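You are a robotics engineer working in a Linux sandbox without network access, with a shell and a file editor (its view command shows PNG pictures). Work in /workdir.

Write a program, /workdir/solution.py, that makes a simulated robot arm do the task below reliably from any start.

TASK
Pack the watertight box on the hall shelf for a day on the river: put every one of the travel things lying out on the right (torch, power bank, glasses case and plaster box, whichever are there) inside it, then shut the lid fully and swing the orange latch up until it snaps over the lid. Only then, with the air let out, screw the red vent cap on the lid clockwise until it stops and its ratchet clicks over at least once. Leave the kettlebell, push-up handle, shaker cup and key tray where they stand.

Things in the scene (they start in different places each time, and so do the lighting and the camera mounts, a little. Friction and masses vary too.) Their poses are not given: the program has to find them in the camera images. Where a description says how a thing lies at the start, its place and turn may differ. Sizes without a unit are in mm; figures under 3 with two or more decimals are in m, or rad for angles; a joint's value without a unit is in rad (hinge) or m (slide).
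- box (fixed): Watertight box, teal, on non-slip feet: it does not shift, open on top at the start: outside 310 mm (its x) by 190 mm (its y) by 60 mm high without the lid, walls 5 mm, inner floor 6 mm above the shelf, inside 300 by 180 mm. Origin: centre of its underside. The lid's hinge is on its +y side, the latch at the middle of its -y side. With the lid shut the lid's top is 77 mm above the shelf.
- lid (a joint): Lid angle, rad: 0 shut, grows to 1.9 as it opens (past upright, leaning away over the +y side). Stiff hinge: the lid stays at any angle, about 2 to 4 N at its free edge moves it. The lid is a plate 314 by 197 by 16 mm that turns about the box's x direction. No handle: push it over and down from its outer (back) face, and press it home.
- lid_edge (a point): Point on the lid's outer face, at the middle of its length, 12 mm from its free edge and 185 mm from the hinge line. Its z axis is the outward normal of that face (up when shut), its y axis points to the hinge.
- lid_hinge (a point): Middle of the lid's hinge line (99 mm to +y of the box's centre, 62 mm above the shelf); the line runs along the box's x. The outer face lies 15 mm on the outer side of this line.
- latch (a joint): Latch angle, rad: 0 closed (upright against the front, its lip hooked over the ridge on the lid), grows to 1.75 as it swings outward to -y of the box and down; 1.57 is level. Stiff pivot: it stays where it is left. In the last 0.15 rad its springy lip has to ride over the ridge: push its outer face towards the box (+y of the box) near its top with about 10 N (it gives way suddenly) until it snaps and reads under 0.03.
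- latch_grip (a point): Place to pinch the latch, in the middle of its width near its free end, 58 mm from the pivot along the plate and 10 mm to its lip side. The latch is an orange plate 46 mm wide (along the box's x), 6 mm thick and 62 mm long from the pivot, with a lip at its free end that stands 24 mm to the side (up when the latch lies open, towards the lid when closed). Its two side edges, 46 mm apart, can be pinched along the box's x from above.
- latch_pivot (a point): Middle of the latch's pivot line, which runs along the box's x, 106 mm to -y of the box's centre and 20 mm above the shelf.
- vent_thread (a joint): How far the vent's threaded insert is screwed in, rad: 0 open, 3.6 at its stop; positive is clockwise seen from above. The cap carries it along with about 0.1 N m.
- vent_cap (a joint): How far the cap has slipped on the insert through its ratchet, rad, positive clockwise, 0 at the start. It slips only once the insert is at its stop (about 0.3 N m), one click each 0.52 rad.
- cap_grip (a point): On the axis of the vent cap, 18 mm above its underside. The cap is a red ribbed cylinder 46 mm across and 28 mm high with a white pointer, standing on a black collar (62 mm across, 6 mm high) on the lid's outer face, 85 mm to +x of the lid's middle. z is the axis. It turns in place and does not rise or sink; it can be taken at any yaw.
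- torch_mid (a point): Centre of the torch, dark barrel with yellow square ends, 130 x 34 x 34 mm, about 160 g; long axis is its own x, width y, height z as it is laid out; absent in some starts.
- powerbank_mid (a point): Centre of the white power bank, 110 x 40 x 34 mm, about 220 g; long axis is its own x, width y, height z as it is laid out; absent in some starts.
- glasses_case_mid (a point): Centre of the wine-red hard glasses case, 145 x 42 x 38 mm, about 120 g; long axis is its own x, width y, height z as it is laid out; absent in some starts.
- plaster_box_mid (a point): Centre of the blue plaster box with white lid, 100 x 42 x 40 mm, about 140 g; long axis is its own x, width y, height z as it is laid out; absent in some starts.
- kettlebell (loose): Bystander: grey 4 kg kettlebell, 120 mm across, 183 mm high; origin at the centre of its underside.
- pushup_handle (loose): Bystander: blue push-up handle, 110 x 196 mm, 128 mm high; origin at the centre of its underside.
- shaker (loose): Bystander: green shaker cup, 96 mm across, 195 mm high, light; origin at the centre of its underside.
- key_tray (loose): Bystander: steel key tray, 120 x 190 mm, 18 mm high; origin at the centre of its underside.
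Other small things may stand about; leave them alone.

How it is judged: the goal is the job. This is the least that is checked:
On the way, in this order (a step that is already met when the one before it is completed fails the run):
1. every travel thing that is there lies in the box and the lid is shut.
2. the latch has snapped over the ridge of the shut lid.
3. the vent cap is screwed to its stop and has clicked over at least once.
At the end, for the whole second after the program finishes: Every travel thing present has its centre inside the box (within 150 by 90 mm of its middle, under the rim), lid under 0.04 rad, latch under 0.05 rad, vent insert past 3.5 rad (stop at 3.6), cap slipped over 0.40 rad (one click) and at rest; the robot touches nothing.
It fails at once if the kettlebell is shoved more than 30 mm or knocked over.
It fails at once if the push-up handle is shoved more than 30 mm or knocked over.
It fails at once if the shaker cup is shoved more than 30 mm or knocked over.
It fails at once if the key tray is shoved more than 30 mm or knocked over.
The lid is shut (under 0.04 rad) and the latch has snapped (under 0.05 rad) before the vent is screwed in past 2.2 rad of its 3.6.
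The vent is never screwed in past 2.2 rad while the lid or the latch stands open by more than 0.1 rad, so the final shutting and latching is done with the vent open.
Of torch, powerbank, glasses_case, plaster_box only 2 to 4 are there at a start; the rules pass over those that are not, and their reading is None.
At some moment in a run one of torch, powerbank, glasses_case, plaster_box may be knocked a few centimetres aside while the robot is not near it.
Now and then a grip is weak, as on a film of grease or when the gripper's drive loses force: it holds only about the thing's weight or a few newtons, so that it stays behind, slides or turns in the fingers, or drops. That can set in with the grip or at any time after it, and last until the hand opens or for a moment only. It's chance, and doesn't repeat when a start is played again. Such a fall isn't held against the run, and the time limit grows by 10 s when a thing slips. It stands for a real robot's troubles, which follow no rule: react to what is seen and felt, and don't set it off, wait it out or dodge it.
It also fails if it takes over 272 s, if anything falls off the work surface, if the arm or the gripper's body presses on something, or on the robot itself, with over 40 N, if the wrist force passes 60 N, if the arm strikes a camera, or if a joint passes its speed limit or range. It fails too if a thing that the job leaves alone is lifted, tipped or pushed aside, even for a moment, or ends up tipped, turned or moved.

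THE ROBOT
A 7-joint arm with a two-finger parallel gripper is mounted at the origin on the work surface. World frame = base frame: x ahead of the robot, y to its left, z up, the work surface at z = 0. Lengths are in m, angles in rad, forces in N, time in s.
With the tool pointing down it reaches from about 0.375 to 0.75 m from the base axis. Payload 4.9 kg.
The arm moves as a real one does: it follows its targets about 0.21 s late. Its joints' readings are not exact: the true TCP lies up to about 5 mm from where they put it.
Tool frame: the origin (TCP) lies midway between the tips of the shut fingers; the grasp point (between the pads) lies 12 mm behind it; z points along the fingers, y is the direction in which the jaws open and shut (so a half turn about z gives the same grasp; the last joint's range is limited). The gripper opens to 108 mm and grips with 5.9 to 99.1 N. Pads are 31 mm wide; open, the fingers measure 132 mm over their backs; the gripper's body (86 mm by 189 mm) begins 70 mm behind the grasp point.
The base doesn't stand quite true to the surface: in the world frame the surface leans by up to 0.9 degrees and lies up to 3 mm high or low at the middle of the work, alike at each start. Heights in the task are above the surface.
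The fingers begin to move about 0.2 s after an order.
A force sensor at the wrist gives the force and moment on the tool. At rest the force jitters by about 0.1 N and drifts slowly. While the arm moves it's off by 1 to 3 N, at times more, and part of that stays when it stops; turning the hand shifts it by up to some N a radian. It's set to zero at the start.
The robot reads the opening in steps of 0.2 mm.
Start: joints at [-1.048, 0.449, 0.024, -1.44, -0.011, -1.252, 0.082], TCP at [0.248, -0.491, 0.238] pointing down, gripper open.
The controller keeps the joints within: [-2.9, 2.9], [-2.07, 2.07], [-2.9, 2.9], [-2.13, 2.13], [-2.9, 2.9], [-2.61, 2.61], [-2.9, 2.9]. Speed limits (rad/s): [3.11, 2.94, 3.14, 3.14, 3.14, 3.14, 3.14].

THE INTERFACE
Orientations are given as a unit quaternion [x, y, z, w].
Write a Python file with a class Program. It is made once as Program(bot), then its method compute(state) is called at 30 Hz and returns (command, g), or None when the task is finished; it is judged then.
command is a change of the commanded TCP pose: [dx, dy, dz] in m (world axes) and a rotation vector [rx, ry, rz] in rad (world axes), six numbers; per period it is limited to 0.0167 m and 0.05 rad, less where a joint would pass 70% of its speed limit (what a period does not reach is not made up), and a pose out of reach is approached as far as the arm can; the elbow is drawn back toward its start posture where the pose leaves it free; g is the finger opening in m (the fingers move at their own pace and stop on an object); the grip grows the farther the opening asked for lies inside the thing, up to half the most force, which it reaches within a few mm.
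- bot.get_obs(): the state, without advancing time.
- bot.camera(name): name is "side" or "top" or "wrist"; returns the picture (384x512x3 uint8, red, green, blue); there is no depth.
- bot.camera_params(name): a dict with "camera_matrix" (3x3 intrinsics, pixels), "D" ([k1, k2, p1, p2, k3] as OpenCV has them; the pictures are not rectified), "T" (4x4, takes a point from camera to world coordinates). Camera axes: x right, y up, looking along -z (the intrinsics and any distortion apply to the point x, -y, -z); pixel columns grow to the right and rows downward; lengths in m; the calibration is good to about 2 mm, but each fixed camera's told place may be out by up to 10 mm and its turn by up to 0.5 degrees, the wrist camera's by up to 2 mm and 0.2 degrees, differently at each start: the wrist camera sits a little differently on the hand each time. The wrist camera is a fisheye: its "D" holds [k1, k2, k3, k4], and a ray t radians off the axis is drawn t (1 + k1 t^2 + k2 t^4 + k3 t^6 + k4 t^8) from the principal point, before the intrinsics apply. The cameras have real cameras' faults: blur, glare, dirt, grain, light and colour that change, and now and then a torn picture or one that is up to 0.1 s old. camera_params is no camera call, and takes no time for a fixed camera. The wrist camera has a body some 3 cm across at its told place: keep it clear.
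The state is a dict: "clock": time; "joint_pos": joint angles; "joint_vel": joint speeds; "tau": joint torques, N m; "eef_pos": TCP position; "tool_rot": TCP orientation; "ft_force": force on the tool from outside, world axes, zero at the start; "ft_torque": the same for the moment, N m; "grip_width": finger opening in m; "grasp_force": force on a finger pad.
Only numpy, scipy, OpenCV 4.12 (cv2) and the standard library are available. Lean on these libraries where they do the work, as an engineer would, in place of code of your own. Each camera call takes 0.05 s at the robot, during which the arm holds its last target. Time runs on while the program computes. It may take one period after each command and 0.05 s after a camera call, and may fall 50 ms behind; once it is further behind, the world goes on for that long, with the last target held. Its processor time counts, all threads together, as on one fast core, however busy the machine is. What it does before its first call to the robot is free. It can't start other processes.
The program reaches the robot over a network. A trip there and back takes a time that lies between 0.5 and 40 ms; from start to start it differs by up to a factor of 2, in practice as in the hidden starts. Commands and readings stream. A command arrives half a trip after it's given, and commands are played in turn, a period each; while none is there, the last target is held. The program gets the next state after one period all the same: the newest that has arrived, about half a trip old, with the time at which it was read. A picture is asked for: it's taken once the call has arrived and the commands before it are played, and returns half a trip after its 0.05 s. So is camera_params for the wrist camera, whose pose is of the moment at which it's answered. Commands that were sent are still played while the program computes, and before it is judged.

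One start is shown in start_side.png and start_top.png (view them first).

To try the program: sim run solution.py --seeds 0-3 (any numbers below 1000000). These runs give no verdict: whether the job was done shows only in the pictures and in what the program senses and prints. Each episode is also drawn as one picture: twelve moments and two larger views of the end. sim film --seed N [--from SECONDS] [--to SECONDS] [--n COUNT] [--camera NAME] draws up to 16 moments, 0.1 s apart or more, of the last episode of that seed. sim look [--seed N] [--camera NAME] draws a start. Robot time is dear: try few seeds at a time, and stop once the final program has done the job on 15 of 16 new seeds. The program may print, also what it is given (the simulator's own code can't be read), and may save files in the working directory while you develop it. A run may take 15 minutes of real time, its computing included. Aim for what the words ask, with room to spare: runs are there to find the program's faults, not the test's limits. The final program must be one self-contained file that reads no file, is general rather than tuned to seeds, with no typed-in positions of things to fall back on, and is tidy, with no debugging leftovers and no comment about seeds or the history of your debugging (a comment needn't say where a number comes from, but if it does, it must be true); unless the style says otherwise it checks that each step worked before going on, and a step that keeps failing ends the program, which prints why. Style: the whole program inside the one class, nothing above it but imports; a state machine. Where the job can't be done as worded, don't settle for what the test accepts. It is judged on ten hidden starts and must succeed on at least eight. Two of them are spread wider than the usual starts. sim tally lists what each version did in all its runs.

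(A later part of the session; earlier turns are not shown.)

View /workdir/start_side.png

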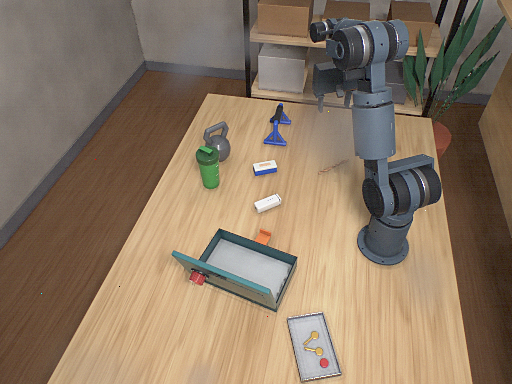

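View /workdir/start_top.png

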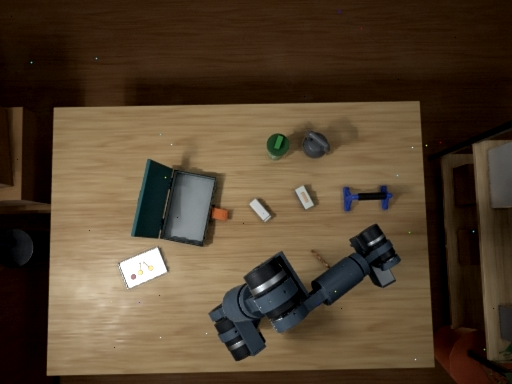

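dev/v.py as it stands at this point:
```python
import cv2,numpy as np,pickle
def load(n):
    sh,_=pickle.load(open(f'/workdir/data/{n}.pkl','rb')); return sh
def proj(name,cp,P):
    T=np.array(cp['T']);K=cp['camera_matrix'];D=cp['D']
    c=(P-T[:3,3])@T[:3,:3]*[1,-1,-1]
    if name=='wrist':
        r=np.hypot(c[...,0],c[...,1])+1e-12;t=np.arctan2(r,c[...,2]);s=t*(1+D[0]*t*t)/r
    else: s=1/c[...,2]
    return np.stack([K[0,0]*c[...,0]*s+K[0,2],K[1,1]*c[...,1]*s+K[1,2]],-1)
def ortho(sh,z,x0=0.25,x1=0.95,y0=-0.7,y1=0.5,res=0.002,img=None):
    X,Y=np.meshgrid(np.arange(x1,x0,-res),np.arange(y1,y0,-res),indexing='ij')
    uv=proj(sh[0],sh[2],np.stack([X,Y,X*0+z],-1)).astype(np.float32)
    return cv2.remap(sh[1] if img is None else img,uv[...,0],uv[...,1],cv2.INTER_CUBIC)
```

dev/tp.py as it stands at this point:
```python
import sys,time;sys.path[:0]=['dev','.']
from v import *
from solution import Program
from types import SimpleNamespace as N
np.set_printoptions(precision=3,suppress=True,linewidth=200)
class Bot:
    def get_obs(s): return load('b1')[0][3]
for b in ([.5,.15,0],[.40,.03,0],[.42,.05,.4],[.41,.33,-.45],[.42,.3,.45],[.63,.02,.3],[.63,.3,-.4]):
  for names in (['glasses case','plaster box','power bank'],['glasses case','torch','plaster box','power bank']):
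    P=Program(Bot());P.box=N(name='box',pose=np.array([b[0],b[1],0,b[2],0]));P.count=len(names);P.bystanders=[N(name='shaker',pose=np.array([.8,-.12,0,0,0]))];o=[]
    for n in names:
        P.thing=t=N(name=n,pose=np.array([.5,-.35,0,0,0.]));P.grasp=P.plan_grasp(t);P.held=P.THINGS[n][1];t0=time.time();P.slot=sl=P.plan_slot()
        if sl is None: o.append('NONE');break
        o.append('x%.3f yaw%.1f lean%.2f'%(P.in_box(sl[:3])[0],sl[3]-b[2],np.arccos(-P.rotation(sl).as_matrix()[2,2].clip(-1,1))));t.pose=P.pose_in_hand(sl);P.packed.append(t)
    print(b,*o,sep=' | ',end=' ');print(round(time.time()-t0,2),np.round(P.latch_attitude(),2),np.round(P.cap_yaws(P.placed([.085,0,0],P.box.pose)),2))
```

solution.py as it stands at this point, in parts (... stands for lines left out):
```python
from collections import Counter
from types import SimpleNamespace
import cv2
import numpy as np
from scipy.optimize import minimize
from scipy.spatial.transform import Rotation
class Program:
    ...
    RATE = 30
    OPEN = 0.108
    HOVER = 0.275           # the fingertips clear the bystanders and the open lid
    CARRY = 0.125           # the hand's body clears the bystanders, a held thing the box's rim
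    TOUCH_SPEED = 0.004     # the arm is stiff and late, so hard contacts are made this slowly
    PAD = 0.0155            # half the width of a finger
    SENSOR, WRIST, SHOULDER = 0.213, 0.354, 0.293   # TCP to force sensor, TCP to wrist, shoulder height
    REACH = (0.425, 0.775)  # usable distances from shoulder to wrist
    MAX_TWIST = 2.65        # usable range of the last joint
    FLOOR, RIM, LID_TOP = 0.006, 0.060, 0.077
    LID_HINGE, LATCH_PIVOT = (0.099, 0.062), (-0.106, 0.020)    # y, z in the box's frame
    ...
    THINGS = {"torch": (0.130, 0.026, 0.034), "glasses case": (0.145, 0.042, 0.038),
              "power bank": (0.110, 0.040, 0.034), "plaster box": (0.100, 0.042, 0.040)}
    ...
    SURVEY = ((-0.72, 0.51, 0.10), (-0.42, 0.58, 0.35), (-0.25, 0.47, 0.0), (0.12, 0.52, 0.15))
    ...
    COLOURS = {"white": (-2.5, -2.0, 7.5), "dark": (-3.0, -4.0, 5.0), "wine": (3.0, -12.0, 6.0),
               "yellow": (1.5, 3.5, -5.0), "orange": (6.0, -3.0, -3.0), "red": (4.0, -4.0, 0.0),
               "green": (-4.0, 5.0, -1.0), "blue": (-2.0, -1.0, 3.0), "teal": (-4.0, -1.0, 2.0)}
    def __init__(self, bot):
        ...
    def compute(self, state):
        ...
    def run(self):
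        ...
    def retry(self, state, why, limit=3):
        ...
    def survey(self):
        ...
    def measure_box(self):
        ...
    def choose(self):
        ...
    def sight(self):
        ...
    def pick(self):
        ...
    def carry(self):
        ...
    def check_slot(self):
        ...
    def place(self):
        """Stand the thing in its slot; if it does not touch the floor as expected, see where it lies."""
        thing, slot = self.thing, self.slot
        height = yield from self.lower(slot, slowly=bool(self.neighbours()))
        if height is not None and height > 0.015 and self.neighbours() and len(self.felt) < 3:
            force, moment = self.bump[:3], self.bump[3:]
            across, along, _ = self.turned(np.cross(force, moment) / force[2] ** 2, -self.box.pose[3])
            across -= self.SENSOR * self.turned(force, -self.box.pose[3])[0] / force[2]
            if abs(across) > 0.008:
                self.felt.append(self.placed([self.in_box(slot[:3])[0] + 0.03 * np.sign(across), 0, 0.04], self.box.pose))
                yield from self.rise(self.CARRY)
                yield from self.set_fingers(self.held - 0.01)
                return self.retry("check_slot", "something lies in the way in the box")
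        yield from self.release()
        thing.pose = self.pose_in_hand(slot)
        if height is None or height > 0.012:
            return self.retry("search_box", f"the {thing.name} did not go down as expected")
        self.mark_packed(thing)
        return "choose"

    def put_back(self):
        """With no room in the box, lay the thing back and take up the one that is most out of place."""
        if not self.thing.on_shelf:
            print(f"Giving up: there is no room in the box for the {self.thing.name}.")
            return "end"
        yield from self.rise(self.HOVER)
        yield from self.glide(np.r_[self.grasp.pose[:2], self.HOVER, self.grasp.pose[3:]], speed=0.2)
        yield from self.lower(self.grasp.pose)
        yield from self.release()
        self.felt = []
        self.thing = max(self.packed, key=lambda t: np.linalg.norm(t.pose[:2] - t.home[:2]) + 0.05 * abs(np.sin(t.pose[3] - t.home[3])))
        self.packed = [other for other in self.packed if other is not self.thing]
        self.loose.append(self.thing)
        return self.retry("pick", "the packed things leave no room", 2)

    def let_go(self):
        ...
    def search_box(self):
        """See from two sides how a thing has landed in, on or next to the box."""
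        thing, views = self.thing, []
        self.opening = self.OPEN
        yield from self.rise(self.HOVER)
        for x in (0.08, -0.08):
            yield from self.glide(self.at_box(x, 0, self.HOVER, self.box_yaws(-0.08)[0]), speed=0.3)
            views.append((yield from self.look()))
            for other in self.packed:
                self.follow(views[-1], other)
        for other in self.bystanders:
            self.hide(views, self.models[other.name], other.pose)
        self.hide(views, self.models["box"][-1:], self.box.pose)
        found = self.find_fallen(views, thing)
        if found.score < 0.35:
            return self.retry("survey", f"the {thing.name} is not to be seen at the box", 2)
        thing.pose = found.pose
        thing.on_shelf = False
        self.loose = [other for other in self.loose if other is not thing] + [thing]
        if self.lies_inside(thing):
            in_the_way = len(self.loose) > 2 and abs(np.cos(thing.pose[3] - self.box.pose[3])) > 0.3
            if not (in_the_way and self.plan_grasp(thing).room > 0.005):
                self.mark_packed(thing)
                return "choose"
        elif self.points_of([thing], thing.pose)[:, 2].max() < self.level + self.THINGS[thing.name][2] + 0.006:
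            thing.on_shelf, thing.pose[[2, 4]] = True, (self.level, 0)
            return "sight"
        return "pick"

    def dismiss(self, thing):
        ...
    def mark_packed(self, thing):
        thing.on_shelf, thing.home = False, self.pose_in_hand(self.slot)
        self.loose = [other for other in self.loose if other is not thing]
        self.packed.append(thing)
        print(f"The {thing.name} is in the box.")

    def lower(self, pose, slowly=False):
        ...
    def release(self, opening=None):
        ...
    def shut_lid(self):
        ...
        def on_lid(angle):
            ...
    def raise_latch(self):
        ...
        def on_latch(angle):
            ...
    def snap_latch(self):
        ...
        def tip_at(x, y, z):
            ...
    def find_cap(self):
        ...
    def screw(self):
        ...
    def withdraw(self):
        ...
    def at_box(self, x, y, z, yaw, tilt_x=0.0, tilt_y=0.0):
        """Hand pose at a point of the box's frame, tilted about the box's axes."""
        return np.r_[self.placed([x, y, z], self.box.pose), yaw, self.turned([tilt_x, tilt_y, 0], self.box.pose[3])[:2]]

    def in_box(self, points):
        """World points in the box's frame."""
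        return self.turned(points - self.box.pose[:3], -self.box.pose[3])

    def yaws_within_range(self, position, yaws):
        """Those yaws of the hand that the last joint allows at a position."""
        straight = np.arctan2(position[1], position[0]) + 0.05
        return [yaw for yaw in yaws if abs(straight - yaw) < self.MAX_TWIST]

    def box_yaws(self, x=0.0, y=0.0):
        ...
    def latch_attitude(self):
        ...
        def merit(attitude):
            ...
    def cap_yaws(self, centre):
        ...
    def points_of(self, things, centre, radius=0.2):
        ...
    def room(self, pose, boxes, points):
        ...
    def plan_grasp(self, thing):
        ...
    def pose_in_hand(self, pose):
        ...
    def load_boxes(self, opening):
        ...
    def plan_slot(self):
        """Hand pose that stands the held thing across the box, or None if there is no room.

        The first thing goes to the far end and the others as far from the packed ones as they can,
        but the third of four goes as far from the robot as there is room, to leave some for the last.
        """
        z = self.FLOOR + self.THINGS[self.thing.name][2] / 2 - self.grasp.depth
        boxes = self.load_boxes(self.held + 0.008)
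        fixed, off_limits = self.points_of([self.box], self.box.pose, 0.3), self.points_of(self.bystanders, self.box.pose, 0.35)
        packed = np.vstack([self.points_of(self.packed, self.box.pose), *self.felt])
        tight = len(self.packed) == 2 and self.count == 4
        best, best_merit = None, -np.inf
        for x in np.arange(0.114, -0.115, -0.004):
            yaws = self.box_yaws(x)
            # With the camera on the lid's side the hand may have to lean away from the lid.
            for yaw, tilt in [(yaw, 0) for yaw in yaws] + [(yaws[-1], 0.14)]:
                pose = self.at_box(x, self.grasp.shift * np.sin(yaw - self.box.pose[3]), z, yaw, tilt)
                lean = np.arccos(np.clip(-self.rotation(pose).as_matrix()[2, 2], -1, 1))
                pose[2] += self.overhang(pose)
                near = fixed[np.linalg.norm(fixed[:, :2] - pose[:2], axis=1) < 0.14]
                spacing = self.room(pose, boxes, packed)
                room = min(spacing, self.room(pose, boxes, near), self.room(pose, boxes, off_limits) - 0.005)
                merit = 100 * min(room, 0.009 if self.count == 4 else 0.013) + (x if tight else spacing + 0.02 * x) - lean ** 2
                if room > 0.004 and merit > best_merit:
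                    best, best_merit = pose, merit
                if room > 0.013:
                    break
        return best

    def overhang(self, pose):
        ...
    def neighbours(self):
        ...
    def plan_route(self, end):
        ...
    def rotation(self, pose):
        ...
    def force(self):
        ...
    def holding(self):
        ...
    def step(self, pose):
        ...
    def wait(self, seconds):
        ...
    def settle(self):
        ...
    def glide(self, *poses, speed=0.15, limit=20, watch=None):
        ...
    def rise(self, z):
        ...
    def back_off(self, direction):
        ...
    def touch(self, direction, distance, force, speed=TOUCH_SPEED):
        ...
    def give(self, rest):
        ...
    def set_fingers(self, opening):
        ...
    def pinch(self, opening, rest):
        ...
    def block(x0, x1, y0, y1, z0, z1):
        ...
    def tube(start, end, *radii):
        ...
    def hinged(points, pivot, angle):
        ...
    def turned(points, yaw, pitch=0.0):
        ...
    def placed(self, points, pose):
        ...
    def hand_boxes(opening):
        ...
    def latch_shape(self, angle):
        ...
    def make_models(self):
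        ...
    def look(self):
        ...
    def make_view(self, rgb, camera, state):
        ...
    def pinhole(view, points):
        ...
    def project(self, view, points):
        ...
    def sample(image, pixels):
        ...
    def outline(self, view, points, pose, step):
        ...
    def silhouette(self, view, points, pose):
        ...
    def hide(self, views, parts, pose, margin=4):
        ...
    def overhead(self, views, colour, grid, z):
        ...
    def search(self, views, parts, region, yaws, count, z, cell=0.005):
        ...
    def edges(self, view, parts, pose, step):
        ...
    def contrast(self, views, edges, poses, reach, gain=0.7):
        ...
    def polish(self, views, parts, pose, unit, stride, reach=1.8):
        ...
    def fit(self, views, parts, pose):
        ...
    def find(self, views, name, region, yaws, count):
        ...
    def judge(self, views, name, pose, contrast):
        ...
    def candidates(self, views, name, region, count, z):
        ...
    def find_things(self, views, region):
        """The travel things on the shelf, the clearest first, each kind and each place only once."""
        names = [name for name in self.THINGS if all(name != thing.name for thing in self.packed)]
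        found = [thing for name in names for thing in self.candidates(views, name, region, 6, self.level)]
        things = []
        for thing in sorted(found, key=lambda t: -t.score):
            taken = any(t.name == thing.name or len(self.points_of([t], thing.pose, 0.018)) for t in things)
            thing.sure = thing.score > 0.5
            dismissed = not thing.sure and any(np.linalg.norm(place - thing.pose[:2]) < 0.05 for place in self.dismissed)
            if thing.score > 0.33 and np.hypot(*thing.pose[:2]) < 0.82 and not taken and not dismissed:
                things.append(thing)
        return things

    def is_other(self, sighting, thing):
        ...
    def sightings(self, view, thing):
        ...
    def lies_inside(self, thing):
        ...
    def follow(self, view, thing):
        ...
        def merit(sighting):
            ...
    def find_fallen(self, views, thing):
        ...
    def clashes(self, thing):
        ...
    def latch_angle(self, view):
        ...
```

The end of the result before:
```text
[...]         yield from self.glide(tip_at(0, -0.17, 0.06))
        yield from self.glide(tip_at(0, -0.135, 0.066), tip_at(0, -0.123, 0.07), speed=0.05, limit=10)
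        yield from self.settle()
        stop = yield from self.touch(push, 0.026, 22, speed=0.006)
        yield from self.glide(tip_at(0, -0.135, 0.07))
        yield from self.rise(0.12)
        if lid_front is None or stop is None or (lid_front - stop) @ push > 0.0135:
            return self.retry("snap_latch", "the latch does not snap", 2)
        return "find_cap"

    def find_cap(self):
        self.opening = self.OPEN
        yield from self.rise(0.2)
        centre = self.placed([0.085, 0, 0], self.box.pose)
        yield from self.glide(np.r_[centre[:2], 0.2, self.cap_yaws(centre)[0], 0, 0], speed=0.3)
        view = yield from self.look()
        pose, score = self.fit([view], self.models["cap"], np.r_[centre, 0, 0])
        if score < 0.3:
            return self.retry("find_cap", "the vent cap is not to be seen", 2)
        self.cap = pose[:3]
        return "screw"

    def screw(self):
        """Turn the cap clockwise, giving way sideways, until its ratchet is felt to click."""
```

```bash
cd /workdir; python3 - <<'E'
s=open('solution.py').read()
def rep(a,b,n=1):
    global s
    assert s.count(a)>=1,a
    s=s.replace(a,b)
rep('''            force, moment = self.bump[:3], self.bump[3:]
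            across, along, _ = self.turned(np.cross(force, moment) / force[2] ** 2, -self.box.pose[3])
            across -= self.SENSOR * self.turned(force, -self.box.pose[3])[0] / force[2]
''','''            force, moment = self.turned(self.bump.reshape(2, 3), -self.box.pose[3])
            across = -(moment[1] + self.SENSOR * force[0]) / max(force[2], 1)      # where the contact is, along the box
''')
rep('''                merit = 100 * min(room, 0.009 if self.count == 4 else 0.013) + (x if tight else spacing + 0.02 * x) - lean ** 2
''','''                merit = 100 * min(room, margin) + (x if tight else spacing + 0.02 * x) - lean_cost * lean ** 2
''')
rep("        tight = len(self.packed) == 2 and self.count == 4\n","        tight = len(self.packed) == 2 and self.count == 4\n        margin, lean_cost = (0.009, 0.1) if self.count == 4 else (0.013, 1.0)\n")
rep("                if room > 0.013:\n","                if room > margin:\n")
rep("False, self.pose_in_hand(self.slot)","False, thing.pose")
rep("+ 0.05 * abs(np.sin(t.pose[3] - t.home[3])))","+ 0.1 * self.askew(t))")
rep("abs(np.cos(thing.pose[3] - self.box.pose[3])) > 0.3","self.askew(thing) > 0.3")
rep('''    def yaws_within_range''','''    def askew(self, thing):
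        """0 for a thing that lies across the box, 1 for one that lies along it."""
        return abs(np.cos(thing.pose[3] - self.box.pose[3]))

    def yaws_within_range''')
rep('''        names = [name for name in self.THINGS if all(name != thing.name for thing in self.packed)]
        found = [thing for name in names for thing''','''        found = [thing for name in self.THINGS for thing''')
rep('''            dismissed = not thing.sure and any(np.linalg.norm(place - thing.pose[:2]) < 0.05 for place in self.dismissed)
            if thing.score > 0.33 and np.hypot(*thing.pose[:2]) < 0.82 and not taken and not dismissed:
''','''            worth_a_look = (thing.score > 0.33 and all(t.name != thing.name for t in self.packed)
                            and all(np.linalg.norm(place - thing.pose[:2]) > 0.05 for place in self.dismissed))
            if (thing.sure or worth_a_look) and np.hypot(*thing.pose[:2]) < 0.82 and not taken:
''')
open('solution.py','w').write(s)
import sys;sys.path.insert(0,'dev')
from v import *
o=[]
for n in ('b22','b8','b1','b35','b20','b15'):
    im=ortho(load(n)[0],0.003,0.15,0.55,-0.5,-0.05,0.001)[...,::-1].copy();im=cv2.normalize(im,None,0,255,cv2.NORM_MINMAX);o.append(im)
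cv2.imwrite('m.png',np.vstack([np.hstack(o[:3]),np.hstack(o[3:])]))
E
python3 dev/tp.py | sed -n 3,6p
```

View /workdir/m.png

```text
[0.4, 0.03, 0] | x0.098 yaw-1.6 lean0.00 | x-0.006 yaw-1.6 lean0.06 | x-0.090 yaw-1.6 lean0.30 0.29 [-1.57  0.  ] [ 2.75 -2.5 ]
[0.4, 0.03, 0] | x0.102 yaw-1.6 lean0.00 | x-0.110 yaw-1.6 lean0.35 | x0.034 yaw-1.6 lean0.00 | x-0.046 yaw-1.6 lean0.18 0.33 [-1.57  0.  ] [ 2.75 -2.5 ]
[0.42, 0.05, 0.4] | x0.098 yaw-1.6 lean0.00 | x-0.014 yaw-1.6 lean0.02 | x-0.094 yaw-1.6 lean0.23 0.3 [-1.17  0.  ] [ 2.85 -2.4 ]
[0.42, 0.05, 0.4] | x0.102 yaw-1.6 lean0.00 | x-0.110 yaw-1.6 lean0.27 | x0.034 yaw-1.6 lean0.00 | x-0.042 yaw-1.6 lean0.10 0.34 [-1.17  0.  ] [ 2.85 -2.4 ]
```

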